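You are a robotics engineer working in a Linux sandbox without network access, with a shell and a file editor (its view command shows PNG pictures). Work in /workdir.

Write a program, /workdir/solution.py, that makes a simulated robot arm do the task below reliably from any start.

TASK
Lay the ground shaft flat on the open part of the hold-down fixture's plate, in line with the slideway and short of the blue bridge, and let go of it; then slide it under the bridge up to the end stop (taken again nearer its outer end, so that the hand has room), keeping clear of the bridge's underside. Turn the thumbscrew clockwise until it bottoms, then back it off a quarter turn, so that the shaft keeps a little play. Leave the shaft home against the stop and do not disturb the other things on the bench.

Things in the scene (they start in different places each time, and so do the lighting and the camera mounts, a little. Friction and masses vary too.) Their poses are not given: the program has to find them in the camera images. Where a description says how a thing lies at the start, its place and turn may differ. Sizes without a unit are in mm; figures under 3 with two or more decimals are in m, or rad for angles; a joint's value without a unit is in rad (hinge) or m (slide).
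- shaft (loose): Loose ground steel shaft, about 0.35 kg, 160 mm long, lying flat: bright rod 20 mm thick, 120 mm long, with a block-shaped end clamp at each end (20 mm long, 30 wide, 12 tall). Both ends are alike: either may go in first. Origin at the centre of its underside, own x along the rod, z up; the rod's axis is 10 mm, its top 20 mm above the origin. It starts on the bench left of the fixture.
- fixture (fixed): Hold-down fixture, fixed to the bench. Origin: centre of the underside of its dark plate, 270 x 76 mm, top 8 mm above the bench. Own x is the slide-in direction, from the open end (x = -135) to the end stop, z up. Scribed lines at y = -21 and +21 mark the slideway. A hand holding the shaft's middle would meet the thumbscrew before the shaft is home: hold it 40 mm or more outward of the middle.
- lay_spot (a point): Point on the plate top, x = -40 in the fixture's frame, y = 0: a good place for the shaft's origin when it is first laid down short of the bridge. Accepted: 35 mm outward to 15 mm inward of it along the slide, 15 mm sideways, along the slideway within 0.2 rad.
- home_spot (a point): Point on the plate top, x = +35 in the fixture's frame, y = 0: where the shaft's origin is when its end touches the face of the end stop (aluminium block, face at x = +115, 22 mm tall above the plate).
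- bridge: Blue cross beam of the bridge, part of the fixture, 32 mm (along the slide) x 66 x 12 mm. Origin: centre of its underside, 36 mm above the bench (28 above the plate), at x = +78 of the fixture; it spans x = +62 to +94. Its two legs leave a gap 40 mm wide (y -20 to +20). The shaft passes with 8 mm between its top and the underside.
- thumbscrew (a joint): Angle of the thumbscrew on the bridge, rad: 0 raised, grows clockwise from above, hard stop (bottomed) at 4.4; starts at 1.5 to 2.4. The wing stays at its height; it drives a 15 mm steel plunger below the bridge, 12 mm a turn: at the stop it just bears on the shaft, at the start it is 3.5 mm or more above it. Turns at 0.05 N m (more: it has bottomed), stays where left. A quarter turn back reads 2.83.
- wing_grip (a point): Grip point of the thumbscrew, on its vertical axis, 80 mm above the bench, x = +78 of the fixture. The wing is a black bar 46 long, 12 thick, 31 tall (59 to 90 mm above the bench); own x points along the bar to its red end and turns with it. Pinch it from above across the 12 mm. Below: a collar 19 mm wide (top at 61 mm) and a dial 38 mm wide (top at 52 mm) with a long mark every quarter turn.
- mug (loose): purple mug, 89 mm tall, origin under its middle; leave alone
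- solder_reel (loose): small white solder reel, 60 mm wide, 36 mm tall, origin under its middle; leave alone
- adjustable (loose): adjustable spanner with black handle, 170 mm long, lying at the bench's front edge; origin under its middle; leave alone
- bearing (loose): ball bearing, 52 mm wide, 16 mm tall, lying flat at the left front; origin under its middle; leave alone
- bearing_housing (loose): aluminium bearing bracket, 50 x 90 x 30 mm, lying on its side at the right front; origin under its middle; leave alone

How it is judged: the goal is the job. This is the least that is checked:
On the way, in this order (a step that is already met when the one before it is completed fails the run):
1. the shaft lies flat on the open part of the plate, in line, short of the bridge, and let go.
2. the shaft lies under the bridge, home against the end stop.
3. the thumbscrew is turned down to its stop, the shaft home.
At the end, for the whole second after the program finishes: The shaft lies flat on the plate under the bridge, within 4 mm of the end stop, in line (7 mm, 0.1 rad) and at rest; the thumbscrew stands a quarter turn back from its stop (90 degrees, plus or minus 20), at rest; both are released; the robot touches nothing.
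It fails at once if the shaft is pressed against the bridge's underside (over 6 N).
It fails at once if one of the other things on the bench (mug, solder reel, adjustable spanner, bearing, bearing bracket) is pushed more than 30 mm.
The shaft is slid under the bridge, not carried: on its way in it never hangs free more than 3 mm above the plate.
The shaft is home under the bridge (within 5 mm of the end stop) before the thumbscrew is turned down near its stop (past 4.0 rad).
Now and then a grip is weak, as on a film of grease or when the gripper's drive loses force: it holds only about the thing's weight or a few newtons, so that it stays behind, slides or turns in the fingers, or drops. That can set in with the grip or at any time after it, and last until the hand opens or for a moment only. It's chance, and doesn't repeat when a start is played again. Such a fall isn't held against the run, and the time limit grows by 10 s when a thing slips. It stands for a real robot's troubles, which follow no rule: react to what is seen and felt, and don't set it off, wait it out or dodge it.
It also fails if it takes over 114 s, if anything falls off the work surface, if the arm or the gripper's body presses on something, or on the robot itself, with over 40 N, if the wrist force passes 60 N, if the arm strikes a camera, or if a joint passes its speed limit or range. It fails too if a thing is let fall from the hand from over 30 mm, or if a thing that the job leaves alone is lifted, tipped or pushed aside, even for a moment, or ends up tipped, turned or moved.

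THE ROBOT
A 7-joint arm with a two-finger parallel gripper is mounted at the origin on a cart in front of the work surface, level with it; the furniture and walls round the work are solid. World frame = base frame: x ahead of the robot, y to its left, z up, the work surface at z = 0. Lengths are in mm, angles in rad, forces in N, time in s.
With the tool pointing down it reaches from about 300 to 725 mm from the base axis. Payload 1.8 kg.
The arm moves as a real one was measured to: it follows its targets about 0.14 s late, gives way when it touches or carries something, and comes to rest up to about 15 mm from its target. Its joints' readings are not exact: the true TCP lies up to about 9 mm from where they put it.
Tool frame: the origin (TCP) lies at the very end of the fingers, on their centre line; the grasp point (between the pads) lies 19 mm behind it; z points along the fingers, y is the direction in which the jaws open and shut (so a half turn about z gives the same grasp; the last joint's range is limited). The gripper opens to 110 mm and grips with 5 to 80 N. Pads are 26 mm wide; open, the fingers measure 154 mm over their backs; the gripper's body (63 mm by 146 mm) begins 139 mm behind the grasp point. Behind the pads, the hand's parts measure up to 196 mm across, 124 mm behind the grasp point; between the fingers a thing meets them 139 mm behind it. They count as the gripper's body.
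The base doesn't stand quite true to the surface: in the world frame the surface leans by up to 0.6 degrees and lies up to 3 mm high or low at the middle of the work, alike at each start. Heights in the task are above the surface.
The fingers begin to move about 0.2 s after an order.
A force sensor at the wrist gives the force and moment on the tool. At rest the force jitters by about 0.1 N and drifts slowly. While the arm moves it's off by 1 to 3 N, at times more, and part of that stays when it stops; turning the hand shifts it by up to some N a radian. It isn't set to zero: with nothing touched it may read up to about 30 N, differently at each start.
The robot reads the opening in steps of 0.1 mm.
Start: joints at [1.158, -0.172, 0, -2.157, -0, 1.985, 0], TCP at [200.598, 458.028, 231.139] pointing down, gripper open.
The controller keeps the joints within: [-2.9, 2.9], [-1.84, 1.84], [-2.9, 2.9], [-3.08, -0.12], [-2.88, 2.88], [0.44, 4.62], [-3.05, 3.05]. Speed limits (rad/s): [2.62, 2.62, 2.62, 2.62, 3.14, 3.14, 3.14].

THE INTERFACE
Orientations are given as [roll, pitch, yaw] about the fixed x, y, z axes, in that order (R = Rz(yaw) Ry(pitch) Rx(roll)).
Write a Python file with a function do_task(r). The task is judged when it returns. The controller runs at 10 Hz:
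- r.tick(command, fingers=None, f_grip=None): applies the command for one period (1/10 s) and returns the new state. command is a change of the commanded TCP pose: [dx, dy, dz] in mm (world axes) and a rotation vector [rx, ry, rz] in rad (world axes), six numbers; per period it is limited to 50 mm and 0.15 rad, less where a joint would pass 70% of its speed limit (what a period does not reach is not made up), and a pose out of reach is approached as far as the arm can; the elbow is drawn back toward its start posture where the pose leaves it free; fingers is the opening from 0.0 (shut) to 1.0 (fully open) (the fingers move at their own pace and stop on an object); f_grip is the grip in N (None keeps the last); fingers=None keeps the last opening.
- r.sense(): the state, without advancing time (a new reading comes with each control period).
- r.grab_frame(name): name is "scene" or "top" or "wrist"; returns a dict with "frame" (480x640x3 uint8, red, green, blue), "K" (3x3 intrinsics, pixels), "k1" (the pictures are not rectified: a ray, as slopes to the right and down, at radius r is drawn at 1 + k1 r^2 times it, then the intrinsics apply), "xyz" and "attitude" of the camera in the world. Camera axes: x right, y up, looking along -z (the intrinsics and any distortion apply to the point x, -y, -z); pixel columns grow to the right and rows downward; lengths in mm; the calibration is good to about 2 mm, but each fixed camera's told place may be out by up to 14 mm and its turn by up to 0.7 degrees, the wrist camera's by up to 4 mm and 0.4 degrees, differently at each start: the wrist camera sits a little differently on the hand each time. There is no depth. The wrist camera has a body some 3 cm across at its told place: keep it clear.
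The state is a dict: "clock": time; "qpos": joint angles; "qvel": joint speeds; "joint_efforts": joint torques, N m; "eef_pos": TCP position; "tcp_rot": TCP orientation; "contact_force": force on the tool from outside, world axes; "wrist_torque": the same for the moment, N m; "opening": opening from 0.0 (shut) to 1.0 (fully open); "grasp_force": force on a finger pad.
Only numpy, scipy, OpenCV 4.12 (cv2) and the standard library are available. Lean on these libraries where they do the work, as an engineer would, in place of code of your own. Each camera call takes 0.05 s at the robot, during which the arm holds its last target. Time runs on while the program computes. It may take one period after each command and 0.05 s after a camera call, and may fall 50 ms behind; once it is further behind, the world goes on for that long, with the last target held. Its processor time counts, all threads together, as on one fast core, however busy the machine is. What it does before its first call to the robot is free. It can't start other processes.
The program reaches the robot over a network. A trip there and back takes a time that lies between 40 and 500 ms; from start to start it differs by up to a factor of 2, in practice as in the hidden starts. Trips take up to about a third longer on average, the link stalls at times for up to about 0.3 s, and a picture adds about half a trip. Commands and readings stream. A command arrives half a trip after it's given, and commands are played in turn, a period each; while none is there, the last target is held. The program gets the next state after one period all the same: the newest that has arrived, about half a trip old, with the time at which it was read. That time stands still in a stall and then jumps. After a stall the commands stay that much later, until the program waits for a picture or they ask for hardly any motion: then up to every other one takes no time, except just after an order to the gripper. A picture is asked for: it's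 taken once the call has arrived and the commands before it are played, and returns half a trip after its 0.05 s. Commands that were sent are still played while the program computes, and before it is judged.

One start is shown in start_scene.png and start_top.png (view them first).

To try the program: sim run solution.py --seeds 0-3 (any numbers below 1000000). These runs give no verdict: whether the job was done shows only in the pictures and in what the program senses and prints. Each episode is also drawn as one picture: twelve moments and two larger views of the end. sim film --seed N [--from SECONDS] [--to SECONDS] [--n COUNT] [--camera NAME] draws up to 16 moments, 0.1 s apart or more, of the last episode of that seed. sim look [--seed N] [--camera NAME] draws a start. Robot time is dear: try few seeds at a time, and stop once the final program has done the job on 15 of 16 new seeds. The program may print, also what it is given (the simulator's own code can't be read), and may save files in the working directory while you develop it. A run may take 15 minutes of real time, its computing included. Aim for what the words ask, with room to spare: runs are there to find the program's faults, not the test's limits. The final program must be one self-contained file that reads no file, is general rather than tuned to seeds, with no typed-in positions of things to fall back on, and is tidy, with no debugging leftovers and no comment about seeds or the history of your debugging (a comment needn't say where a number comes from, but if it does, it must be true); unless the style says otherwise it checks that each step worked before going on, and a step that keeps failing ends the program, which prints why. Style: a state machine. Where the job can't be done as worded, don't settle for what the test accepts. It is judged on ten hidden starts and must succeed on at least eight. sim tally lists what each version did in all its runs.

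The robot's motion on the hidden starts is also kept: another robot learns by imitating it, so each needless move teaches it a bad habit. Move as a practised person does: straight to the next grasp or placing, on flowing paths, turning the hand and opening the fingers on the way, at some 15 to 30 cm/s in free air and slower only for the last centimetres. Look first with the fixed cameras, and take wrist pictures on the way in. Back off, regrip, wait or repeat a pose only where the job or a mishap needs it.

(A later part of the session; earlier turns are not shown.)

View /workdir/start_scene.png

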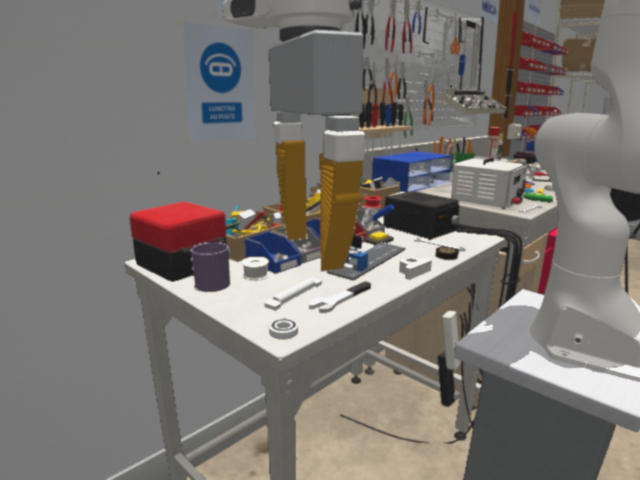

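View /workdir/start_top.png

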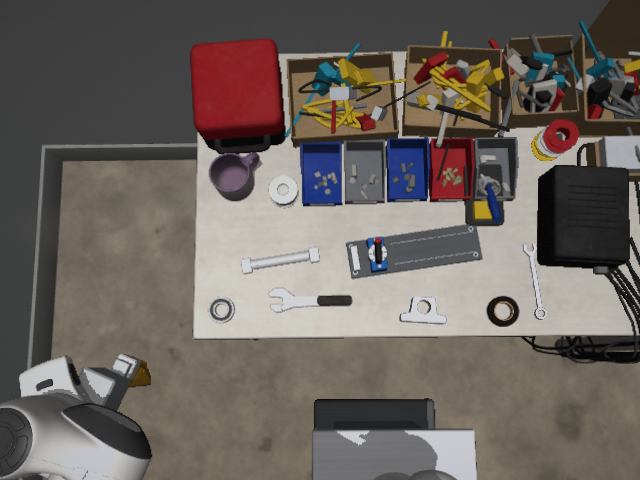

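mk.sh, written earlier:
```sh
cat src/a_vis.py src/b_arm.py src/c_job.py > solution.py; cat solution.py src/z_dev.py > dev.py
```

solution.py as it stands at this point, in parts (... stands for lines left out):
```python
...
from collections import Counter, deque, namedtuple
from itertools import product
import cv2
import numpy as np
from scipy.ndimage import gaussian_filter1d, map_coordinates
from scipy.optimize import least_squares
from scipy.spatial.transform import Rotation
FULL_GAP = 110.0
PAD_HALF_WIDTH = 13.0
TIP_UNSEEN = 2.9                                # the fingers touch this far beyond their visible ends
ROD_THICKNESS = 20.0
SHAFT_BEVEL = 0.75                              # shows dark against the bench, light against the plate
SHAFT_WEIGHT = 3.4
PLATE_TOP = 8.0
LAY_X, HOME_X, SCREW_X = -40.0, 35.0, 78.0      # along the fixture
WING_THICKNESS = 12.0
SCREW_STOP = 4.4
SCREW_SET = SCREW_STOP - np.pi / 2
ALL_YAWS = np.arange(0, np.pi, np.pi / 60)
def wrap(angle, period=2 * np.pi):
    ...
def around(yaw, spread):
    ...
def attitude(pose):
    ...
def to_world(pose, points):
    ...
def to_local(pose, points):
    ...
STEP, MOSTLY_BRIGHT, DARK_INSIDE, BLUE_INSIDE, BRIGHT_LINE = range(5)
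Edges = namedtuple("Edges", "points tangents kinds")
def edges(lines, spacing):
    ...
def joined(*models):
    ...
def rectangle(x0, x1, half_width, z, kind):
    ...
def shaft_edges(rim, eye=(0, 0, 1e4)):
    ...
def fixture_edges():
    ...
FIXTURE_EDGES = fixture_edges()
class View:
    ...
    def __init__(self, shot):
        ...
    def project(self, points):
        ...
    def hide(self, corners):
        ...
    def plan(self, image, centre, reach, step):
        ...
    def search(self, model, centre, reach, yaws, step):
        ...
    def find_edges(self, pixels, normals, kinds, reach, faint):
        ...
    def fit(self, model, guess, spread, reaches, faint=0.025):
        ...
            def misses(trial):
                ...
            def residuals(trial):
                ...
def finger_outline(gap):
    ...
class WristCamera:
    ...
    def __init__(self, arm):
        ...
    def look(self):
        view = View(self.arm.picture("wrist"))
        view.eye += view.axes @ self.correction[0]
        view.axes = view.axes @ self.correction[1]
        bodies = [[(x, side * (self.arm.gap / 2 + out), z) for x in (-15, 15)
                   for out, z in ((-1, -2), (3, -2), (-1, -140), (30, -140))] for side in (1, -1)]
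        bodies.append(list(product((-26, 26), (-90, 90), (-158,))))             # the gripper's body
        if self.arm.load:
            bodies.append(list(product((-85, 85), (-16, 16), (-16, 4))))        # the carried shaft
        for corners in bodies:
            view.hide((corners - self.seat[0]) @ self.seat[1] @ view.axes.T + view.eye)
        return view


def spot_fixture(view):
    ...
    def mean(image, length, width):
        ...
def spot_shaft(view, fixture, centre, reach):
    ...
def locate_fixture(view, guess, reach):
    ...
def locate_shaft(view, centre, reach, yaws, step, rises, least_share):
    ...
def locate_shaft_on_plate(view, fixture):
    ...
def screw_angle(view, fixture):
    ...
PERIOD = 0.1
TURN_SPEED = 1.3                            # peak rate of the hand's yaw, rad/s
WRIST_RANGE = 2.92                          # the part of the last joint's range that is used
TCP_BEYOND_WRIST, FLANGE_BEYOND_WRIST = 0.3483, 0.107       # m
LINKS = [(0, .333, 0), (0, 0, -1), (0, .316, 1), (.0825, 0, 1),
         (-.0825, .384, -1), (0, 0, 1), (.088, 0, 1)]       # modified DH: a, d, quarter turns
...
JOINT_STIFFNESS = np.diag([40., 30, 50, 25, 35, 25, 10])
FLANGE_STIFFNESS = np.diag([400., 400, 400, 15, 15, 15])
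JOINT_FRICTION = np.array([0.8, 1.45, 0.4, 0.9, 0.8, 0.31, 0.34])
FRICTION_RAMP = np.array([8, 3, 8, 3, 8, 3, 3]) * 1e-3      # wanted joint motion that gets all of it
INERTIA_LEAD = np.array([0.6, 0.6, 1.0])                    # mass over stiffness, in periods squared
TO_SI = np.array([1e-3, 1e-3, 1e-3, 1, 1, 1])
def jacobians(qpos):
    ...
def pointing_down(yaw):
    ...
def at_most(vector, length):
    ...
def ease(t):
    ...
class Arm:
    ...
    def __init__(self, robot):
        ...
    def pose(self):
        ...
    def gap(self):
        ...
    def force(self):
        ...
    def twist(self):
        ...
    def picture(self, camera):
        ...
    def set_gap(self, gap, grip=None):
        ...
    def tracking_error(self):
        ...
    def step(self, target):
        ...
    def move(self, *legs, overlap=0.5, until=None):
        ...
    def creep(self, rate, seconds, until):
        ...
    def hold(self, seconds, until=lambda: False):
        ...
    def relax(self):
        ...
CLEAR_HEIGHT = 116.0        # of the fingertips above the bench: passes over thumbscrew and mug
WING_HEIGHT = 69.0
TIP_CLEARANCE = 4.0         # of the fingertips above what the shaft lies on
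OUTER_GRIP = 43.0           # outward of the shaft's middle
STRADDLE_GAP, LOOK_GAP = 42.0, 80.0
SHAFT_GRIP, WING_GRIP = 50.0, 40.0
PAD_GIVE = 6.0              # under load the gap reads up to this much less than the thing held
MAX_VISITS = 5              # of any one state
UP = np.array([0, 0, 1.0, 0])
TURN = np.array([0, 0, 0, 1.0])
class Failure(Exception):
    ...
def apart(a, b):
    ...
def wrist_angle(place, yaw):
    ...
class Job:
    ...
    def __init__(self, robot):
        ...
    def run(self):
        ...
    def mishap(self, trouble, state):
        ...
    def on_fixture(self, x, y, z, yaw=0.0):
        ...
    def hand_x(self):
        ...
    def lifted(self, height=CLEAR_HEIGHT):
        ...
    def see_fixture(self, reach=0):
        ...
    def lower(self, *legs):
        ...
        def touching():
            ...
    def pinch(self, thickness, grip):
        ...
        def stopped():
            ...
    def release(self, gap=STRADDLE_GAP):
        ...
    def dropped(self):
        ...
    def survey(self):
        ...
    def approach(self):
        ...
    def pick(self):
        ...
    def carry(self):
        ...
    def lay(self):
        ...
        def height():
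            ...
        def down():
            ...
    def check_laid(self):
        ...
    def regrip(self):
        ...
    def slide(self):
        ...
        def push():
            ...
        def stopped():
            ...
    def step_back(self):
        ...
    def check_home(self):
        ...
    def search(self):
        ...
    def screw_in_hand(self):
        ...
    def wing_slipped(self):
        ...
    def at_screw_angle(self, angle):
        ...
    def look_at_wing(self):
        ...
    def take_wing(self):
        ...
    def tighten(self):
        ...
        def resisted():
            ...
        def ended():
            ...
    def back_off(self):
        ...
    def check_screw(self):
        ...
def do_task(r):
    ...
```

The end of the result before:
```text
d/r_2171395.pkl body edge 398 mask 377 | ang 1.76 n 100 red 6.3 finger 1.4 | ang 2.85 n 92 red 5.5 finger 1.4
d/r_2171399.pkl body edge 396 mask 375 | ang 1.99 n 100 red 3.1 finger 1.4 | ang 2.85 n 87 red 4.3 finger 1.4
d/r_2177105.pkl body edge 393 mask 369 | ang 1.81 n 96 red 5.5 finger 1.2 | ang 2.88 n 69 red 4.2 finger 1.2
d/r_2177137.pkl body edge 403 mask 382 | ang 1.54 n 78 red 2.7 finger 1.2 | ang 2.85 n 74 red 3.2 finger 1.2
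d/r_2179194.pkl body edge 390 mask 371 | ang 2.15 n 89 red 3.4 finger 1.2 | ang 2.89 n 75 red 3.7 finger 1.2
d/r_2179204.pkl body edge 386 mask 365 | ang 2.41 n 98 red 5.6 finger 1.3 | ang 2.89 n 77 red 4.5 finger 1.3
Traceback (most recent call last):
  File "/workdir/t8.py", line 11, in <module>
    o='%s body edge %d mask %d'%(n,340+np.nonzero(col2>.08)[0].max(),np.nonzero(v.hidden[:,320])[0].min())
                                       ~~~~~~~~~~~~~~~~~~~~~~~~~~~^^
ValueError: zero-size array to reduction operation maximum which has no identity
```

```bash
cd /workdir; sed -i 's/product((-26, 26), (-90, 90)/product((-23, 23), (-90, 90)/' src/a_vis.py; sh mk.sh; awk 'length>115{print FILENAME": "FNR}' solution.py; sed -n 1,335p solution.py
```

```bash
cd /workdir; sed -n '336,$p' solution.py
```

```text
solution.py: 200
solution.py: 286
"""Lay the shaft on the fixture, slide it home under the bridge and set the thumbscrew.

A state machine (class Job) on top of a friction-compensating path follower (class Arm) and
edge-model fitting in the camera pictures (class View). Lengths in mm, angles in rad.
A thing's pose is [x, y, z, yaw, pitch, roll] of its origin; the hand's is [x, y, z, yaw].
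"""
from collections import Counter, deque, namedtuple
from itertools import product

import cv2
import numpy as np
from scipy.ndimage import gaussian_filter1d, map_coordinates
from scipy.optimize import least_squares
from scipy.spatial.transform import Rotation

FULL_GAP = 110.0
PAD_HALF_WIDTH = 13.0
TIP_UNSEEN = 2.9                                # the fingers touch this far beyond their visible ends
ROD_THICKNESS = 20.0
SHAFT_BEVEL = 0.75                              # shows dark against the bench, light against the plate
SHAFT_WEIGHT = 3.4
PLATE_TOP = 8.0
LAY_X, HOME_X, SCREW_X = -40.0, 35.0, 78.0      # along the fixture
WING_THICKNESS = 12.0
SCREW_STOP = 4.4
SCREW_SET = SCREW_STOP - np.pi / 2
ALL_YAWS = np.arange(0, np.pi, np.pi / 60)


def wrap(angle, period=2 * np.pi):
    return (angle + period / 2) % period - period / 2


def around(yaw, spread):
    return yaw + np.linspace(-spread, spread, 2 * round(spread / 0.025) + 1)


def attitude(pose):
    return Rotation.from_euler("xyz", pose[:2:-1]).as_matrix()


def to_world(pose, points):
    return np.asarray(points) @ attitude(pose).T + pose[:3]


def to_local(pose, points):
    return (np.asarray(points) - pose[:3]) @ attitude(pose)


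# ---------------------------------------------------------------------------- vision

# What shows along an edge; "inside" is to the left of its direction, seen from above.
STEP, MOSTLY_BRIGHT, DARK_INSIDE, BLUE_INSIDE, BRIGHT_LINE = range(5)
Edges = namedtuple("Edges", "points tangents kinds")


def edges(lines, spacing):
    """Sample lines of (start, end, kind), keeping off their ends."""
    rows = []
    for start, end, kind in lines:
        start, span = np.array(start, float), np.subtract(end, start)
        length = np.linalg.norm(span)
        for along in np.linspace(2, length - 2, max(3, round(length / spacing))):
            rows.append((start + span * along / length, span / length, kind))
    return Edges(*map(np.array, zip(*rows)))


def joined(*models):
    return Edges(*map(np.concatenate, zip(*models)))


def rectangle(x0, x1, half_width, z, kind):
    corners = [(x0, -half_width, z), (x1, -half_width, z), (x1, half_width, z), (x0, half_width, z)]
    return [(corners[i], corners[(i + 1) % 4], kind) for i in range(4)]


def shaft_edges(rim, eye=(0, 0, 1e4)):
    """The end clamps' tops and the rod, less a dark rim, for an eye given in the shaft's frame."""
    radius = ROD_THICKNESS / 2 - 0.4
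    front = rectangle(60, 80 - rim, 15 - rim, 12, MOSTLY_BRIGHT)[:3]
    rear = [(np.multiply(a, [-1, -1, 1]), np.multiply(b, [-1, -1, 1]), kind) for a, b, kind in front]
    bearing, distance = np.arctan2(eye[1], eye[2] - 10), np.hypot(eye[1], eye[2] - 10)
    rod = []
    for side in (1, -1):
        angle = bearing + side * np.arccos(radius / distance)
        y, z = radius * np.sin(angle), 10 + radius * np.cos(angle)
        rod.append(((54 * side, y, z), (-54 * side, y, z), STEP))
    return joined(edges(front + rear, 2), edges(rod, 6))


def fixture_edges():
    """The plate, its scribed lines and the beam's top, less what the stop and the dial cover."""
    outline = rectangle(-135, 135, 38, PLATE_TOP, DARK_INSIDE) + rectangle(62, 94, 33, 48, BLUE_INSIDE)
    scribed = [((-115, y, PLATE_TOP), (45, y, PLATE_TOP), BRIGHT_LINE) for y in (-21, 21)]
    model = joined(edges(outline[::2] + scribed, 4), edges(outline[1::2], 1.5))
    x, y, z = model.points.T
    covered = (z > PLATE_TOP) & (np.abs(y) < 20) | (x > 130) & (np.abs(y) < 29)
    return Edges(*(part[~covered] for part in model))


FIXTURE_EDGES = fixture_edges()


class View:
    """One picture with its camera. `hidden` marks the pixels to leave out of account."""

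    def __init__(self, shot):
        self.colour = shot["frame"].astype(np.float32)
        self.grey = self.colour.mean(axis=2)
        self.blue = np.maximum(self.colour[..., 2] - self.colour[..., 0], 0)
        self.K, self.k1 = np.asarray(shot["K"]), shot["k1"]
        self.eye = np.array(shot["xyz"], float)
        self.axes = Rotation.from_euler("xyz", shot["attitude"]).as_matrix()
        self.hidden = np.zeros(self.grey.shape, np.uint8)

    def project(self, points):
        local = (points - self.eye) @ self.axes
        slopes = local[..., :2] / local[..., 2:] * [-1, 1]
        slopes *= 1 + self.k1 * np.sum(slopes ** 2, axis=-1, keepdims=True)
        return slopes * np.diag(self.K)[:2] + self.K[:2, 2]

    def hide(self, corners):
        """Leave out of account what lies behind the convex body with these corners."""
        cv2.fillConvexPoly(self.hidden, cv2.convexHull(self.project(corners).astype(np.int32)), 1)

    def plan(self, image, centre, reach, step):
        """The image as seen from straight above on the level of `centre`: columns x, rows y."""
        ticks = np.arange(-(reach // step), reach // step + 1) * step
        x, y = np.meshgrid(ticks, ticks)
        pixels = self.project(np.dstack([x, y, 0 * x]) + centre).astype(np.float32)
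        return cv2.remap(image, pixels, None, cv2.INTER_LINEAR, borderMode=cv2.BORDER_REPLICATE)

    def search(self, model, centre, reach, yaws, step):
        """The (score, x, y, yaw) at which a flat model's edges show best.

        It is sought within `reach` of `centre`: one distance, or two, along and across the model.
        """
        cells = np.round(model.points[:, :2] / step).astype(int)
        half = np.abs(cells).max(axis=0)
        # Template and picture both count an edge across x as +1 and one along x as -1.
        template = np.zeros(2 * half[::-1] + 1, np.float32)
        np.add.at(template, tuple((cells + half).T[::-1]), (1 - 2 * model.tangents[:, 0] ** 2) / len(cells))
        span = (np.broadcast_to(reach, 2) // step).astype(int)
        size = tuple(map(int, 2 * (half + span) + 1))
        extent = np.hypot(*(half + span + 2)) * step
        plan = np.log(self.plan(self.grey, centre, extent, step) + 10)
        shown = 1 - self.plan(self.hidden, centre, extent, step).astype(np.float32)
        dx, dy = (cv2.Sobel(plan, -1, order, 1 - order, scale=1 / 8) * shown for order in (1, 0))
        tensor = np.dstack([dx * dx - dy * dy, 2 * dx * dy]) / (dx * dx + dy * dy + 0.012 ** 2)[..., None]
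        found = []
        for yaw in yaws:
            turn = Rotation.from_euler("z", yaw).as_matrix()[:2, :2]
            warp = np.column_stack([turn, len(plan) // 2 - turn @ (half + span)])
            across = cv2.transform(tensor, np.array([[np.cos(2 * yaw), np.sin(2 * yaw)]]))
            across = cv2.warpAffine(across, warp, size, flags=cv2.INTER_LINEAR | cv2.WARP_INVERSE_MAP)
            _, peak, _, cell = cv2.minMaxLoc(cv2.matchTemplate(across, template, cv2.TM_CCORR))
            found.append((peak, *(centre[:2] + turn @ (np.array(cell) - span) * step), yaw))
        return max(found)

    def find_edges(self, pixels, normals, kinds, reach, faint):
        """For each model point: how far along its normal the edge lies, and how clear it is."""
        ticks = np.arange(-reach - 3, reach + 3.01, 0.25)
        where = (pixels[:, None] + ticks[:, None] * normals[:, None]).T[::-1]
        grey, blue = (map_coordinates(image, where, order=1, mode="nearest").T
                      for image in (self.grey, self.blue))
        rise = 4 * gaussian_filter1d(grey, 2.5, order=1)
        response = np.choose(kinds[:, None], [
            np.abs(rise), np.abs(rise), rise, -4 * gaussian_filter1d(blue, 2.5, order=1),
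            -16 * gaussian_filter1d(grey, 4, order=2)]) / (grey.mean(axis=1, keepdims=True) + 10)
        peaks = (response >= np.roll(response, 1, 1)) & (response >= np.roll(response, -1, 1))
        clarity = np.clip(response, 0, None) / (np.abs(response) + faint) * peaks * (np.abs(ticks) <= reach)
        clarity[(kinds == MOSTLY_BRIGHT)[:, None] & (rise > 0)] *= 0.5     # shade can reverse it
        pick = np.argmax(clarity * np.exp(-0.5 * (ticks / reach) ** 2), axis=1)
        seen = ~map_coordinates(self.hidden, where, order=0, cval=1).any(axis=0)
        return ticks[pick], clarity[np.arange(len(pick)), pick] * seen, seen

    def fit(self, model, guess, spread, reaches, faint=0.025):
        """Refine a pose known to about `spread`, seeking edges within these reaches (pixels) in turn.

        Also returns the share of visible edges that agree, lengthwise or crosswise, whichever is less.
        """
        pose = guess
        for reach in reaches:
            pixels = self.project(to_world(pose, model.points))
            along = self.project(to_world(pose, model.points + model.tangents)) - pixels
            normals = along[:, ::-1] * [-1, 1] / np.linalg.norm(along, axis=1, keepdims=True)
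            shift, clarity, seen = self.find_edges(pixels, normals, model.kinds, reach, faint)

            def misses(trial):
                return np.sum((self.project(to_world(trial, model.points)) - pixels) * normals, axis=1) - shift

            def residuals(trial):
                miss = clarity * misses(trial) / (reach / 4)
                softened = reach / 4 * np.sign(miss) * np.sqrt(np.log1p(miss ** 2))     # Cauchy loss
                return np.r_[softened, (trial - guess) / spread]

            pose = least_squares(residuals, pose, x_scale=spread, max_nfev=8).x
        agree = (np.abs(misses(pose)) < 1.3) & (clarity > 0.25)
        lengthwise = np.abs(model.tangents[:, 0]) > 0.5
        return pose, min(agree[way].sum() / max(seen[way].sum(), way.sum() / 6) for way in (lengthwise, ~lengthwise))


def finger_outline(gap):
    """Each pad's end and its far side, in the tool's frame."""
    half, lines = PAD_HALF_WIDTH, []
    for y in (gap / 2, -gap / 2):
        corners = [(half, y, -TIP_UNSEEN), (-half, y, -TIP_UNSEEN), (-half, y, -38)][::1 if y > 0 else -1]
        lines += [(a, b, DARK_INSIDE) for a, b in zip(corners, corners[1:])]
    return edges(lines, 1.5)


class WristCamera:
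    """Wrist views, corrected for the camera's true seat, which is found from the fingertips."""

    def __init__(self, arm):
        self.arm = arm
        view = View(arm.picture("wrist"))
        view.grey = view.colour[..., 2]                 # the orange fingers are darkest in blue
        told = np.r_[arm.state["eef_pos"], arm.state["tcp_rot"][::-1]]
        seen, share = view.fit(finger_outline(arm.gap), told, np.array([8, 8, 8, .01, 1e-4, 1e-4]),
                               (12, 8, 4, 2, 2), faint=0.15)
        if share < 0.7:
            seen = told
        self.seat = to_local(seen, view.eye), attitude(seen).T @ view.axes
        self.correction = ((to_world(told, self.seat[0]) - view.eye) @ view.axes,
                           view.axes.T @ attitude(told) @ self.seat[1])

    def look(self):
        view = View(self.arm.picture("wrist"))
        view.eye += view.axes @ self.correction[0]
        view.axes = view.axes @ self.correction[1]
        bodies = [[(x, side * (self.arm.gap / 2 + out), z) for x in (-15, 15)
                   for out, z in ((-1, -2), (3, -2), (-1, -140), (30, -140))] for side in (1, -1)]
        bodies.append(list(product((-23, 23), (-90, 90), (-158,))))             # the gripper's body
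        if self.arm.load:
            bodies.append(list(product((-85, 85), (-16, 16), (-16, 4))))        # the carried shaft
        for corners in bodies:
            view.hide((corners - self.seat[0]) @ self.seat[1] @ view.axes.T + view.eye)
        return view


def spot_fixture(view):
    """The fixture's rough pose in the top view: a dark plate with a blue beam near one end."""
    centre, reach, step = np.array([510.0, 0.0, PLATE_TOP]), 330, 3.0     # the work within reach
    plan = view.plan(view.colour, centre, reach, step)
    grey = plan.mean(axis=2)
    dark = (grey < 0.62 * np.percentile(grey, 80)).astype(np.float32)
    blue = (plan[..., 2] > 1.6 * plan[..., 0] + 15).astype(np.float32)
    middle, best = len(plan) // 2, (-np.inf, None)

    def mean(image, length, width):
        return cv2.blur(image, (round(length / step) | 1, round(width / step) | 1), borderType=cv2.BORDER_CONSTANT)

    for yaw in np.arange(0, 2 * np.pi, np.pi / 36):
        warp = cv2.getRotationMatrix2D((middle, middle), np.degrees(yaw), 1)
        plate, beam = (cv2.warpAffine(image, warp, dark.shape) for image in (dark, blue))
        score = 2.5 * mean(plate, 270, 76) - 1.8 * mean(plate, 294, 100) - mean(beam, 270, 76) \
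            + 0.4 * np.roll(mean(beam, 32, 66), -round(SCREW_X / step), axis=1)
        _, peak, _, cell = cv2.minMaxLoc(score)
        if peak > best[0]:
            place = (cv2.invertAffineTransform(warp) @ [*cell, 1] - middle) * step + centre[:2]
            best = (peak, np.r_[place, 0, wrap(yaw), 0, 0])
    pose, share = view.fit(FIXTURE_EDGES, best[1], np.array([10, 10, .1, .1, 1e-4, 1e-4]), (5, 3, 2))
    return pose if share > 0.4 else None


def spot_shaft(view, fixture, centre, reach):
    """The shaft's rough pose in the top view, sought on the bare, light bench only."""
    light = view.colour.min(axis=2)
    bench = np.percentile(view.plan(light, fixture[:3], 200, 4.0), 70)
    clutter = cv2.morphologyEx((light < 0.7 * bench).astype(np.uint8), cv2.MORPH_OPEN, np.ones((5, 5)))
    view.hidden = cv2.dilate(clutter, np.ones((5, 5)))
    score, x, y, yaw = view.search(shaft_edges(0), centre + [0, 0, 11], reach, ALL_YAWS, 2.0)
    return np.r_[x, y, centre[2], yaw, 0, 0] if score > 0.4 else None


def locate_fixture(view, guess, reach):
    """The fixture's pose in a wrist view, sought within `reach` of the guess; None if not seen."""
    if reach:
        # The plate's long sides give the line of the slide, the blue beam the place along it.
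        sides = edges(rectangle(-135, 135, 38, PLATE_TOP, DARK_INSIDE)[::2], 3)
        _, x, y, yaw = view.search(sides, guess[:3] + [0, 0, PLATE_TOP], (0, reach), around(guess[3], 0.05), 1.0)
        guess = np.r_[x, y, guess[2], yaw, 0, 0]
        shifts = np.arange(-reach - 22, reach + 23)
        strip = to_world(guess, list(product(SCREW_X + shifts, (-31, -27, -22, 22, 27, 31), [48])))
        blue = map_coordinates(view.blue, view.project(strip).T[::-1], order=1).reshape(len(shifts), -1).mean(axis=1)
        beam = np.correlate(blue, np.r_[[-1] * 6, [0.5] * 33, [-1] * 6])
        guess[:3] = to_world(guess, [np.argmax(beam) - reach, 0, 0])
    pose, share = view.fit(FIXTURE_EDGES, guess, np.array([10, 10, 10, .05, .01, .005]), (7, 4, 2, 2))
    return pose if share > 0.58 else None


def locate_shaft(view, centre, reach, yaws, step, rises, least_share):
    """The shaft's pose in a wrist view, sought on levels this far above `centre`; None if not seen."""
    _, x, y, yaw, z = max((*view.search(shaft_edges(0), centre + [0, 0, rise + 11], reach, yaws, step),
                           centre[2] + rise) for rise in rises)
    guess = np.r_[x, y, z, yaw, 0, 0]
    pose, share = view.fit(shaft_edges(SHAFT_BEVEL, to_local(guess, view.eye)), guess,
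                           np.array([10, 10, 10, .1, .005, 1e-4]), (4, 3, 2, 2))
    return pose if share > least_share else None


def locate_shaft_on_plate(view, fixture):
    """The [x, y, yaw] in the fixture's frame of a shaft on the slideway; None if not seen there."""
    view.hide(to_world(fixture, list(product((62, 94), (-33, 33), (PLATE_TOP, 48)))))        # bridge
    view.hide(to_world(fixture, list(product((56, 100), (-22, 22), (52, 90)))))              # thumbscrew
    view.hide(to_world(fixture, list(product((114, 130), (-26, 26), (PLATE_TOP, 30)))))      # end stop
    _, x, y, yaw = view.search(shaft_edges(0), to_world(fixture, [-12, 0, PLATE_TOP + 11]), (56, 15),
                               around(fixture[3], 0.1), 1.0)
    place = to_local(fixture, [x, y, fixture[2] + PLATE_TOP])
    guess = np.r_[to_world(fixture, [*place[:2], PLATE_TOP]), yaw, fixture[4:]]
    pose, share = view.fit(shaft_edges(0, to_local(guess, view.eye)), guess,
                           np.array([10, 10, .1, .1, 1e-4, 1e-4]), (4, 2, 2))
    return np.r_[to_local(fixture, pose[:3])[:2], pose[3] - fixture[3]] if share > 0.35 else None


def screw_angle(view, fixture):
    """The thumbscrew's angle, from where the wing's red end shows; None if it does not."""
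    reach = 30
    red = (view.colour[..., 0] > 1.9 * view.colour[..., 1:].max(axis=2) + 8) & (view.hidden == 0)
    rows, columns = np.nonzero(view.plan(red.astype(np.uint8), to_world(fixture, [SCREW_X, 0, 84]), reach, 1.0))
    if len(rows) < 15:
        return None
    return (fixture[3] - np.arctan2(rows.mean() - reach, columns.mean() - reach)) % (2 * np.pi)


# ---------------------------------------------------------------------------- motion

PERIOD = 0.1
TURN_SPEED = 1.3                            # peak rate of the hand's yaw, rad/s
WRIST_RANGE = 2.92                          # the part of the last joint's range that is used
TCP_BEYOND_WRIST, FLANGE_BEYOND_WRIST = 0.3483, 0.107       # m
LINKS = [(0, .333, 0), (0, 0, -1), (0, .316, 1), (.0825, 0, 1),
         (-.0825, .384, -1), (0, 0, 1), (.088, 0, 1)]       # modified DH: a, d, quarter turns
# The arm as springs with dry friction (SI units); a little less friction than it has is offset.
```

```text
JOINT_STIFFNESS = np.diag([40., 30, 50, 25, 35, 25, 10])
FLANGE_STIFFNESS = np.diag([400., 400, 400, 15, 15, 15])
JOINT_FRICTION = np.array([0.8, 1.45, 0.4, 0.9, 0.8, 0.31, 0.34])
FRICTION_RAMP = np.array([8, 3, 8, 3, 8, 3, 3]) * 1e-3      # wanted joint motion that gets all of it
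INERTIA_LEAD = np.array([0.6, 0.6, 1.0])                    # mass over stiffness, in periods squared
TO_SI = np.array([1e-3, 1e-3, 1e-3, 1, 1, 1])


def jacobians(qpos):
    """The Jacobians of the TCP and of the flange."""
    frame, axes, origins = np.eye(4), [], []
    for (a, d, twist), angle in zip(LINKS, qpos):
        c, s, ct = np.cos(angle), np.sin(angle), 1 - abs(twist)
        frame = frame @ [[c, -s, 0, a], [s * ct, c * ct, -twist, -twist * d],
                         [s * twist, c * twist, ct, ct * d], [0, 0, 0, 1]]
        axes.append(frame[:3, 2])
        origins.append(frame[:3, 3])
    axes, origins = np.array(axes), np.array(origins)
    return [np.vstack([np.cross(axes, origins[-1] + reach * axes[-1] - origins).T, axes.T])
            for reach in (TCP_BEYOND_WRIST, FLANGE_BEYOND_WRIST)]


def pointing_down(yaw):
    return Rotation.from_euler("xyz", [np.pi, 0, yaw])


def at_most(vector, length):
    return vector * length / max(np.linalg.norm(vector), length)


def ease(t):
    """Rises smoothly from 0 to 1 as t does; its peak slope is pi / 2."""
    return 0.5 - 0.5 * np.cos(np.pi * np.clip(t, 0, 1))


class Arm:
    """Leads the hand, pointing down, along paths of poses [x, y, z, yaw].

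    The arm is soft and its joints stick, so each command is the wanted pose plus an offset
    that takes over most of the friction, the inertia and the load, plus an integrated trim.
    """

    def __init__(self, robot):
        self.robot = robot
        self.state = robot.sense()
        self.target = np.r_[self.state["eef_pos"], self.state["tcp_rot"][2]]
        self.history = deque([self.target] * 7, maxlen=7)
        self.sent = (self.target[:3], pointing_down(self.target[3]))
        self.offset, self.trim = np.zeros(6), np.zeros(6)
        self.load = 0.0                     # weight carried, N
        self.trimmed = np.ones(6)           # zero on the axes that a contact holds
        self.fingers = self.grip = None

    @property
    def pose(self):
        yaw = self.target[3] + wrap(self.state["tcp_rot"][2] - self.target[3])
        return np.r_[self.state["eef_pos"], yaw]

    @property
    def gap(self):
        return self.state["opening"] * FULL_GAP

    @property
    def force(self):
        return np.asarray(self.state["contact_force"])

    @property
    def twist(self):
        return self.state["wrist_torque"][2]

    def picture(self, camera):
        shot = self.robot.grab_frame(camera)
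        self.state = self.robot.sense()
        self.history.extend([self.target] * 2)
        return shot

    def set_gap(self, gap, grip=None):
        self.fingers, self.grip = gap / FULL_GAP, grip

    def tracking_error(self):
        """From the hand to the nearest of the targets old enough to have taken effect."""
        past = np.array(self.history)[:5]
        path = np.concatenate([np.linspace(a, b, 16) for a, b in zip(past, past[1:])])
        near = path[np.argmin(np.linalg.norm((path - self.pose) * [1, 1, 1, 150], axis=1))]
        turn = pointing_down(near[3]) * Rotation.from_euler("xyz", self.state["tcp_rot"]).inv()
        return np.r_[near[:3] - self.pose[:3], turn.as_rotvec()]

    def step(self, target):
        """One control period toward the target."""
        tcp, flange = jacobians(self.state["qpos"])
        error = self.tracking_error()
        ahead = np.insert(target - self.target, 3, [0, 0])
        wanted = np.linalg.pinv(tcp) @ ((error + 3 * ahead) * TO_SI)
        torque = JOINT_FRICTION * np.clip(wanted / FRICTION_RAMP, -1, 1) + self.load * tcp[2]
        stiffness = JOINT_STIFFNESS + flange.T @ FLANGE_STIFFNESS @ flange
        self.offset += 0.8 * (tcp @ np.linalg.solve(stiffness, torque) / TO_SI - self.offset)
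        bound = np.array([3, 3, 3, .01, .01, .01])
        self.trim += 0.08 * self.trimmed * np.clip(error, -bound, bound)
        self.trim = np.clip(self.trim, -4 * bound, 4 * bound)

        extra = self.offset + self.trim
        extra[:3] += INERTIA_LEAD * (target - 2 * self.history[-1] + self.history[-2])[:3]
        wanted_turn = Rotation.from_rotvec(extra[3:]) * pointing_down(target[3])
        shift = at_most(target[:3] + extra[:3] - self.sent[0], 40)
        turn = at_most((wanted_turn * self.sent[1].inv()).as_rotvec(), 0.149)
        self.state = self.robot.tick(np.r_[shift, turn], self.fingers, self.grip)
        self.sent = (self.sent[0] + shift, Rotation.from_rotvec(turn) * self.sent[1])
        self.fingers = self.grip = None
        self.target = np.array(target, float)
        self.history.append(self.target)

    def move(self, *legs, overlap=0.5, until=None):
        """Flow through legs of (pose, peak speed), each begun before the last has ended.

        Returns True if `until` cut the move short.
        """
        start, last, plan, end, span = self.target, self.target, [], 0.0, 0.0
        for pose, speed in legs:
            change, last = np.asarray(pose) - last, np.asarray(pose)
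            length = np.linalg.norm(change[:3])
            time = max(np.pi / 2 * max(length / speed, abs(change[3]) / TURN_SPEED),
                       np.sqrt(length / 200), 0.3)
            begin = end - overlap * min(span, time)
            plan.append((change, begin, time))
            end, span = begin + time, time
        for now in np.arange(1, np.ceil(end / PERIOD) + 1) * PERIOD:
            self.step(start + sum(change * ease((now - begin) / time) for change, begin, time in plan))
            if until and until():
                return True
        return False

    def creep(self, rate, seconds, until):
        """Advance at a steady rate until the condition holds; False if it never does."""
        for _ in range(round(seconds / PERIOD)):
            if until():
                return True
            self.step(self.target + np.asarray(rate) * PERIOD)
        return until()

    def hold(self, seconds, until=lambda: False):
        return self.creep(np.zeros(4), seconds, until)

    def relax(self):
        """Stop pushing: take the place where the hand is as the target."""
        self.target = self.pose
        self.history.extend([self.target] * 7)


# ---------------------------------------------------------------------------- the job

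CLEAR_HEIGHT = 116.0        # of the fingertips above the bench: passes over thumbscrew and mug
WING_HEIGHT = 69.0
TIP_CLEARANCE = 4.0         # of the fingertips above what the shaft lies on
OUTER_GRIP = 43.0           # outward of the shaft's middle
STRADDLE_GAP, LOOK_GAP = 42.0, 80.0
SHAFT_GRIP, WING_GRIP = 50.0, 40.0
PAD_GIVE = 6.0              # under load the gap reads up to this much less than the thing held
MAX_VISITS = 5              # of any one state
UP = np.array([0, 0, 1.0, 0])
TURN = np.array([0, 0, 0, 1.0])


class Failure(Exception):
    """The job cannot go on."""


def apart(a, b):
    """The distance between two hand poses, a hundredth of a radian counting as a millimetre."""
    return np.linalg.norm((a - b) * [1, 1, 1, 100])


def wrist_angle(place, yaw):
    """The last joint's angle with the hand pointing down at this place and yaw."""
    return np.arctan2(place[1], place[0]) - yaw


class Job:
    """The state machine. Each state is a method that returns the next one, or None at the end."""

    def __init__(self, robot):
        self.arm = Arm(robot)
        self.camera = WristCamera(self.arm)
        self.lookout = self.arm.target      # a pose that leaves the top camera's view free
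        self.fixture = self.shaft = None    # poses in the world
        self.from_top = False               # whether those two still carry the top camera's error
        self.pick_height = TIP_CLEARANCE    # lowered once a grasp has missed
        self.held_at = None                 # the fingertips' height above the shaft's underside
        self.on_plate = None                # the shaft's [x, y, yaw] in the fixture's frame
        self.screw = None                   # the thumbscrew's angle as last seen
        self.screw_zero = None              # the yaw of the gripping hand at screw angle 0
        self.bottomed = False
        self.trouble = ""

    def run(self):
        visits, state = Counter(), self.survey
        while state:
            name = state.__name__
            visits[name] += 1
            if visits[name] > MAX_VISITS:
                raise Failure(f"step '{name}' keeps failing: {self.trouble}")
            print(f"{self.arm.state['clock']:5.1f} s  {name}")
            state = state()

    def mishap(self, trouble, state):
        self.trouble = trouble
        print(f"         {trouble}")
        return state

    # ------------------------------------------------------------------ helpers

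    def on_fixture(self, x, y, z, yaw=0.0):
        """A hand pose given in the fixture's frame."""
        return np.r_[to_world(self.fixture, [x, y, z]), self.fixture[3] + yaw]

    def hand_x(self):
        return to_local(self.fixture, self.arm.pose[:3])[0]

    def lifted(self, height=CLEAR_HEIGHT):
        """The hand's target, raised to at least this height above the bench."""
        return self.arm.target + max(0, self.fixture[2] + height - self.arm.target[2]) * UP

    def see_fixture(self, reach=0):
        """Take a wrist picture and bring the fixture's pose up to date; returns the view."""
        for search in (reach, 50):
            view = self.camera.look()
            pose = locate_fixture(view, self.fixture, search)
            if pose is not None:
                self.fixture = pose
                return view
        raise Failure("the fixture does not show in the wrist camera")

    def lower(self, *legs):
        """Bring the open fingers down astride something; False if they land on anything first."""
        arm, rest, goal = self.arm, self.arm.force[2], legs[-1][0]

        def touching():
            nonlocal rest
            if abs(arm.pose[3] - goal[3]) > 0.2:        # turning the hand shifts the reading
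                rest = arm.force[2]
            return arm.force[2] - rest > 7

        arm.move(*legs, until=touching)
        arm.hold(0.7, lambda: touching() or apart(arm.pose, goal) < 2.2)
        if touching():
            arm.relax()
            if arm.pose[2] > goal[2] + 7:
                return False
            arm.move((arm.target + 2 * UP, 50))
        return True

    def pinch(self, thickness, grip):
        """Shut the fingers, anew if they grip feebly; True if they hold something of this thickness."""
        arm, gaps = self.arm, deque([np.inf], maxlen=2)

        def stopped():
            gaps.append(arm.gap)
            return arm.gap < STRADDLE_GAP - 8 and abs(gaps[0] - gaps[1]) < 0.5 and arm.state["grasp_force"] > 1

        for tries_left in (1, 0):
            arm.trimmed[:] = 0
            arm.set_gap(0, grip)
            arm.hold(1.5, stopped)
            arm.relax()
            if not -PAD_GIVE < arm.gap - thickness < 2:
                return False
            if not tries_left or arm.hold(0.3, lambda: arm.state["grasp_force"] > grip / 2):
                return True
            print("         the grip is weak: taking hold again")
            self.release()

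    def release(self, gap=STRADDLE_GAP):
        arm = self.arm
        arm.load = 0.0
        arm.set_gap(gap)
        if not arm.hold(2.0, lambda: arm.gap > gap - 8):
            raise Failure("the fingers do not open")
        arm.trimmed[:] = 1

    def dropped(self):
        return self.arm.gap < ROD_THICKNESS - PAD_GIVE - 2

    # ------------------------------------------------------------------ the shaft

    def survey(self):
        """Find the fixture and the shaft with the top camera."""
        view = View(self.arm.picture("top"))
        first_time = self.shaft is None
        fixture = spot_fixture(view)
        if fixture is None:
            return self.mishap("the fixture does not show in the top camera", self.survey)
        offset, reach = (300, 180) if first_time else (130, 300)        # left of the fixture
        shaft = spot_shaft(view, fixture, fixture[:3] + [0, offset, 0], reach)
        if shaft is None:
            return self.mishap("the shaft does not show in the top camera", self.survey)
        self.fixture, self.shaft, self.from_top = fixture, shaft, True
        return self.approach

    def approach(self):
        """Go above the shaft, lined up with it, and find it exactly."""
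        arm, shaft = self.arm, self.shaft
        yaws = [yaw for yaw in wrap(shaft[3], np.pi) + np.pi * np.arange(-1, 3)
                if abs(wrist_angle(shaft, yaw)) < WRIST_RANGE - 0.1]
        yaw = min(yaws, key=lambda y: abs(y - arm.target[3]) + abs(y - self.fixture[3]))
        arm.set_gap(LOOK_GAP)
        arm.move((np.r_[shaft[:2], self.fixture[2] + CLEAR_HEIGHT, yaw], 300))
        seen = locate_shaft(self.camera.look(), shaft[:3], 40, around(yaw, 0.075), 1.0, (-6, 0, 6, 12), 0.35)
        if seen is None:
            return self.mishap("the shaft is not where it was seen", self.search)
        if self.from_top:
            self.fixture[:3] += seen[:3] - shaft[:3]
        self.shaft, self.from_top = seen, False
        return self.pick

    def pick(self):
        """Take the shaft by its middle."""
        arm = self.arm
        grasp = self.shaft[:4] + self.pick_height * UP
        arm.set_gap(STRADDLE_GAP)
        if not self.lower((grasp + 85 * UP, 160), (grasp + 20 * UP, 220), (grasp, 70)):
            return self.mishap("the fingers landed on something", self.search)
        if not self.pinch(ROD_THICKNESS, SHAFT_GRIP):
            self.pick_height = 0.0
            return self.mishap("the fingers did not shut on the rod", self.search)
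        self.held_at = np.clip(arm.pose[2] - self.shaft[2], 0, TIP_CLEARANCE + 1.5)
        return self.carry

    def carry(self):
        """Over the thumbscrew to above the open part of the plate."""
        arm = self.arm
        arm.load = SHAFT_WEIGHT
        arm.trimmed[:] = 1
        if arm.move((self.lifted(), 220), (self.on_fixture(LAY_X, 0, CLEAR_HEIGHT), 300),
                    overlap=0.35, until=self.dropped):
            return self.mishap("the shaft slipped out of the hand", self.search)
        self.see_fixture(35)
        return self.lay

    def lay(self):
        """Lower the shaft until the plate takes its weight, and let go."""
        arm = self.arm
        spot = self.on_fixture(LAY_X, 0, PLATE_TOP + self.held_at)
        rest = arm.force[2]

        def height():
            return arm.pose[2] - spot[2]

        def down():
            # Higher up, one end of a shaft that has tipped in the fingers is pressed level.
            return self.dropped() or arm.force[2] - rest > (SHAFT_WEIGHT + 0.5 if height() < 4 else 14)

        if not arm.move((spot + 25 * UP, 200), (spot - 2 * UP, 60), until=down):
            arm.trimmed[2] = 0
            arm.creep(-15 * UP, 1.5, down)
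        if self.dropped():
            return self.mishap("the shaft slipped out of the hand", self.search)
        arm.relax()
        if height() > 15 or not down():
            return self.mishap("the shaft did not come down on the plate", self.carry)
        self.release()
        return self.check_laid

    def check_laid(self):
        """Move toward the shaft's outer end and see how it lies."""
        x, y, _ = to_local(self.fixture, self.arm.pose[:3])
        self.arm.move((self.on_fixture(x - OUTER_GRIP, y, PLATE_TOP + TIP_CLEARANCE), 120))
        view = self.see_fixture()
        self.on_plate = locate_shaft_on_plate(view, self.fixture)
        if self.on_plate is None or np.any(np.abs(self.on_plate - [LAY_X - 8, 0, 0]) > [20, 10, 0.12]):
            return self.mishap("the shaft does not lie in line on the open plate", self.search)
        return self.regrip

    def regrip(self):
        """Take the lying shaft near its outer end."""
        x, y, yaw = self.on_plate
        grasp = self.on_fixture(x - OUTER_GRIP, y - OUTER_GRIP * yaw, PLATE_TOP + TIP_CLEARANCE, yaw)
        if apart(self.arm.target, grasp) > 3 and not self.lower((grasp, 100)):
            return self.mishap("the fingers landed on something", self.check_home)
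        if not self.pinch(ROD_THICKNESS, SHAFT_GRIP):
            return self.mishap("the fingers did not shut on the rod", self.check_home)
        return self.slide

    def slide(self):
        """Slide the shaft along the middle of the slideway until it meets the stop."""
        arm = self.arm
        x, y, yaw = self.on_plate
        start = to_local(self.fixture, arm.pose[:3])
        end, z = start[0] + HOME_X - x, start[2] - 0.5
        inward = np.r_[attitude(self.fixture)[:, 0], 0]
        rest, places = arm.force, deque([-np.inf] * 4, maxlen=4)

        def push():
            return (rest - arm.force) @ inward[:3]

        def stopped():
            places.append(self.hand_x())
            stalled = places[-1] - places[0] < 0.5 and push() > 3
            return stalled or push() > 6 or places[-1] > end + 5

        at_legs = -30 < x < -14             # too near the bridge to be lined up on the way
        arm.trimmed[[0, 1, 5]] = 1
        if not arm.move((self.on_fixture(start[0] - 12 * at_legs, 0, z), 60),
                        (self.on_fixture(end + 3, 0, z), 70), until=lambda: push() > 9):
            arm.trimmed[:] = 0
            arm.creep(15 * inward, 2.0, stopped)
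        arm.relax()
        if self.hand_x() > end + 4.5:
            return self.mishap("the fingers slid along the rod", self.step_back)
        return self.check_home

    def step_back(self):
        """Let go and move outward, to bring the end of a shaft that stayed behind into view."""
        self.release()
        self.arm.move((self.on_fixture(self.hand_x() - 45, 0, PLATE_TOP + TIP_CLEARANCE), 120))
        return self.check_home

    def check_home(self):
        """Let go and see where the shaft is, and how the thumbscrew stands."""
        self.release()
        view = self.see_fixture()
        self.screw = screw_angle(view, self.fixture)
        self.on_plate = locate_shaft_on_plate(view, self.fixture)
        if self.on_plate is None:
            return self.mishap("the shaft does not show on the slideway", self.check_home)
        if np.any(np.abs(self.on_plate - [HOME_X, 0, 0]) > [2.5, 5.5, 0.07]):
            return self.mishap(f"the shaft is not home, {HOME_X - self.on_plate[0]:.1f} mm short", self.regrip)
        if self.screw is None:
            return self.mishap("the wing's red end does not show", self.look_at_wing)
        return self.take_wing

    def search(self):
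        """Look for a lost shaft below the hand, or else with the top camera."""
        arm = self.arm
        lost_at = arm.pose
        self.release()
        arm.move((np.r_[lost_at[:2], self.lifted()[2], arm.target[3]], 200))
        arm.set_gap(FULL_GAP)
        arm.hold(1.0, lambda: arm.gap > FULL_GAP - 2)
        seen = locate_shaft(self.camera.look(), np.r_[arm.pose[:2], self.fixture[2]], 140,
                            ALL_YAWS, 1.5, (0, PLATE_TOP), 0.55)
        if seen is None:
            arm.move((self.lifted(self.lookout[2]), 250), (self.lookout, 300))
            return self.survey
        self.shaft = seen
        return self.approach

    # ------------------------------------------------------------------ the thumbscrew

    def screw_in_hand(self):
        return self.screw_zero - self.arm.pose[3]

    def wing_slipped(self):
        """The wing cannot turn in the fingers without prising them apart."""
        return not -PAD_GIVE < self.arm.gap - WING_THICKNESS < 2

    def at_screw_angle(self, angle):
        return np.r_[self.arm.target[:3], self.screw_zero - angle]

    def look_at_wing(self):
        """Go above the wing for a better view of it."""
        self.arm.move((self.lifted(), 220), (self.on_fixture(SCREW_X - 20, 0, CLEAR_HEIGHT + 10), 200))
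        return self.check_screw

    def take_wing(self):
        """Pinch the wing the way round that leaves the wrist room for the whole turn."""
        arm = self.arm
        axis = self.on_fixture(SCREW_X, 0, WING_HEIGHT)
        most = wrist_angle(axis, 0) + WRIST_RANGE
        furthest = SCREW_SET if self.bottomed else SCREW_STOP + 0.1
        zeros = [zero for zero in self.fixture[3] + np.pi * np.arange(-1, 3)
                 if wrist_angle(axis, zero - max(furthest, self.screw)) < WRIST_RANGE]
        # Where the wrist falls a little short, the shutting fingers turn the wing into line.
        self.screw_zero = min(zeros, key=lambda zero: abs(zero - self.screw - arm.target[3])
                              + 8 * max(0, zero - self.screw - most))
        grasp = np.r_[axis[:3], min(self.screw_zero - self.screw, most)]
        above = CLEAR_HEIGHT - 10
        if not self.lower((self.lifted(above), 220), (grasp + (above - WING_HEIGHT) * UP, 220), (grasp, 90)):
            return self.mishap("the fingers landed on the wing", self.check_screw)
        if not self.pinch(WING_THICKNESS, WING_GRIP):
            return self.mishap("the fingers did not shut on the wing", self.check_screw)
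        return self.back_off if self.bottomed else self.tighten

    def tighten(self):
        """Turn clockwise, slowly at the end, until the stop is felt."""
        arm = self.arm
        readings = [(-np.inf, arm.twist)]

        def resisted():
            # The reading drifts as the hand turns: only its rise over the last bit of turn counts.
            before = [twist for angle, twist in readings if angle < self.screw_in_hand() - 0.12]
            return arm.twist - before[-1] > 0.25

        def ended():
            readings.append((self.screw_in_hand(), arm.twist))
            return resisted() or self.wing_slipped()

        if not arm.move((self.at_screw_angle(SCREW_STOP), 100), until=ended):
            arm.creep(-0.12 * TURN, 1.5, ended)
        if self.wing_slipped():
            return self.mishap("the wing turned in the fingers", self.check_screw)
        if not resisted() or abs(self.screw_in_hand() - SCREW_STOP) > 0.15:
            return self.mishap(f"the stop was not met as expected, at {self.screw_in_hand():.2f} rad",
                               self.check_screw)
        self.bottomed = True
        arm.relax()
        return self.back_off

    def back_off(self):
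        """Turn back to a quarter turn from the stop."""
        arm = self.arm
        if arm.move((self.at_screw_angle(SCREW_SET), 100), until=self.wing_slipped):
            return self.mishap("the wing turned in the fingers", self.check_screw)
        arm.hold(0.8, lambda: abs(self.screw_in_hand() - SCREW_SET) < 0.04)
        return self.check_screw

    def check_screw(self):
        """Let go, rise clear and see how the thumbscrew stands."""
        self.release(STRADDLE_GAP + 12)
        self.arm.move((self.lifted(CLEAR_HEIGHT + 10), 160))
        view = self.see_fixture()
        self.screw = screw_angle(view, self.fixture)
        if self.screw is None:
            return self.mishap("the wing's red end does not show", self.look_at_wing)
        if not self.bottomed or abs(self.screw - SCREW_SET) > 0.2:
            return self.take_wing
        shaft = locate_shaft_on_plate(view, self.fixture)
        short = HOME_X - (self.on_plate if shaft is None else shaft)[0]
        if short > 4:
            raise Failure(f"the shaft has moved {short:.1f} mm off the stop")
        print(f"done: shaft {short:.1f} mm from the stop, thumbscrew at {self.screw:.2f} rad")
        return None


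def do_task(r):
    try:
        Job(r).run()
    except Failure as why:
        print(f"stopped: {why}")
```

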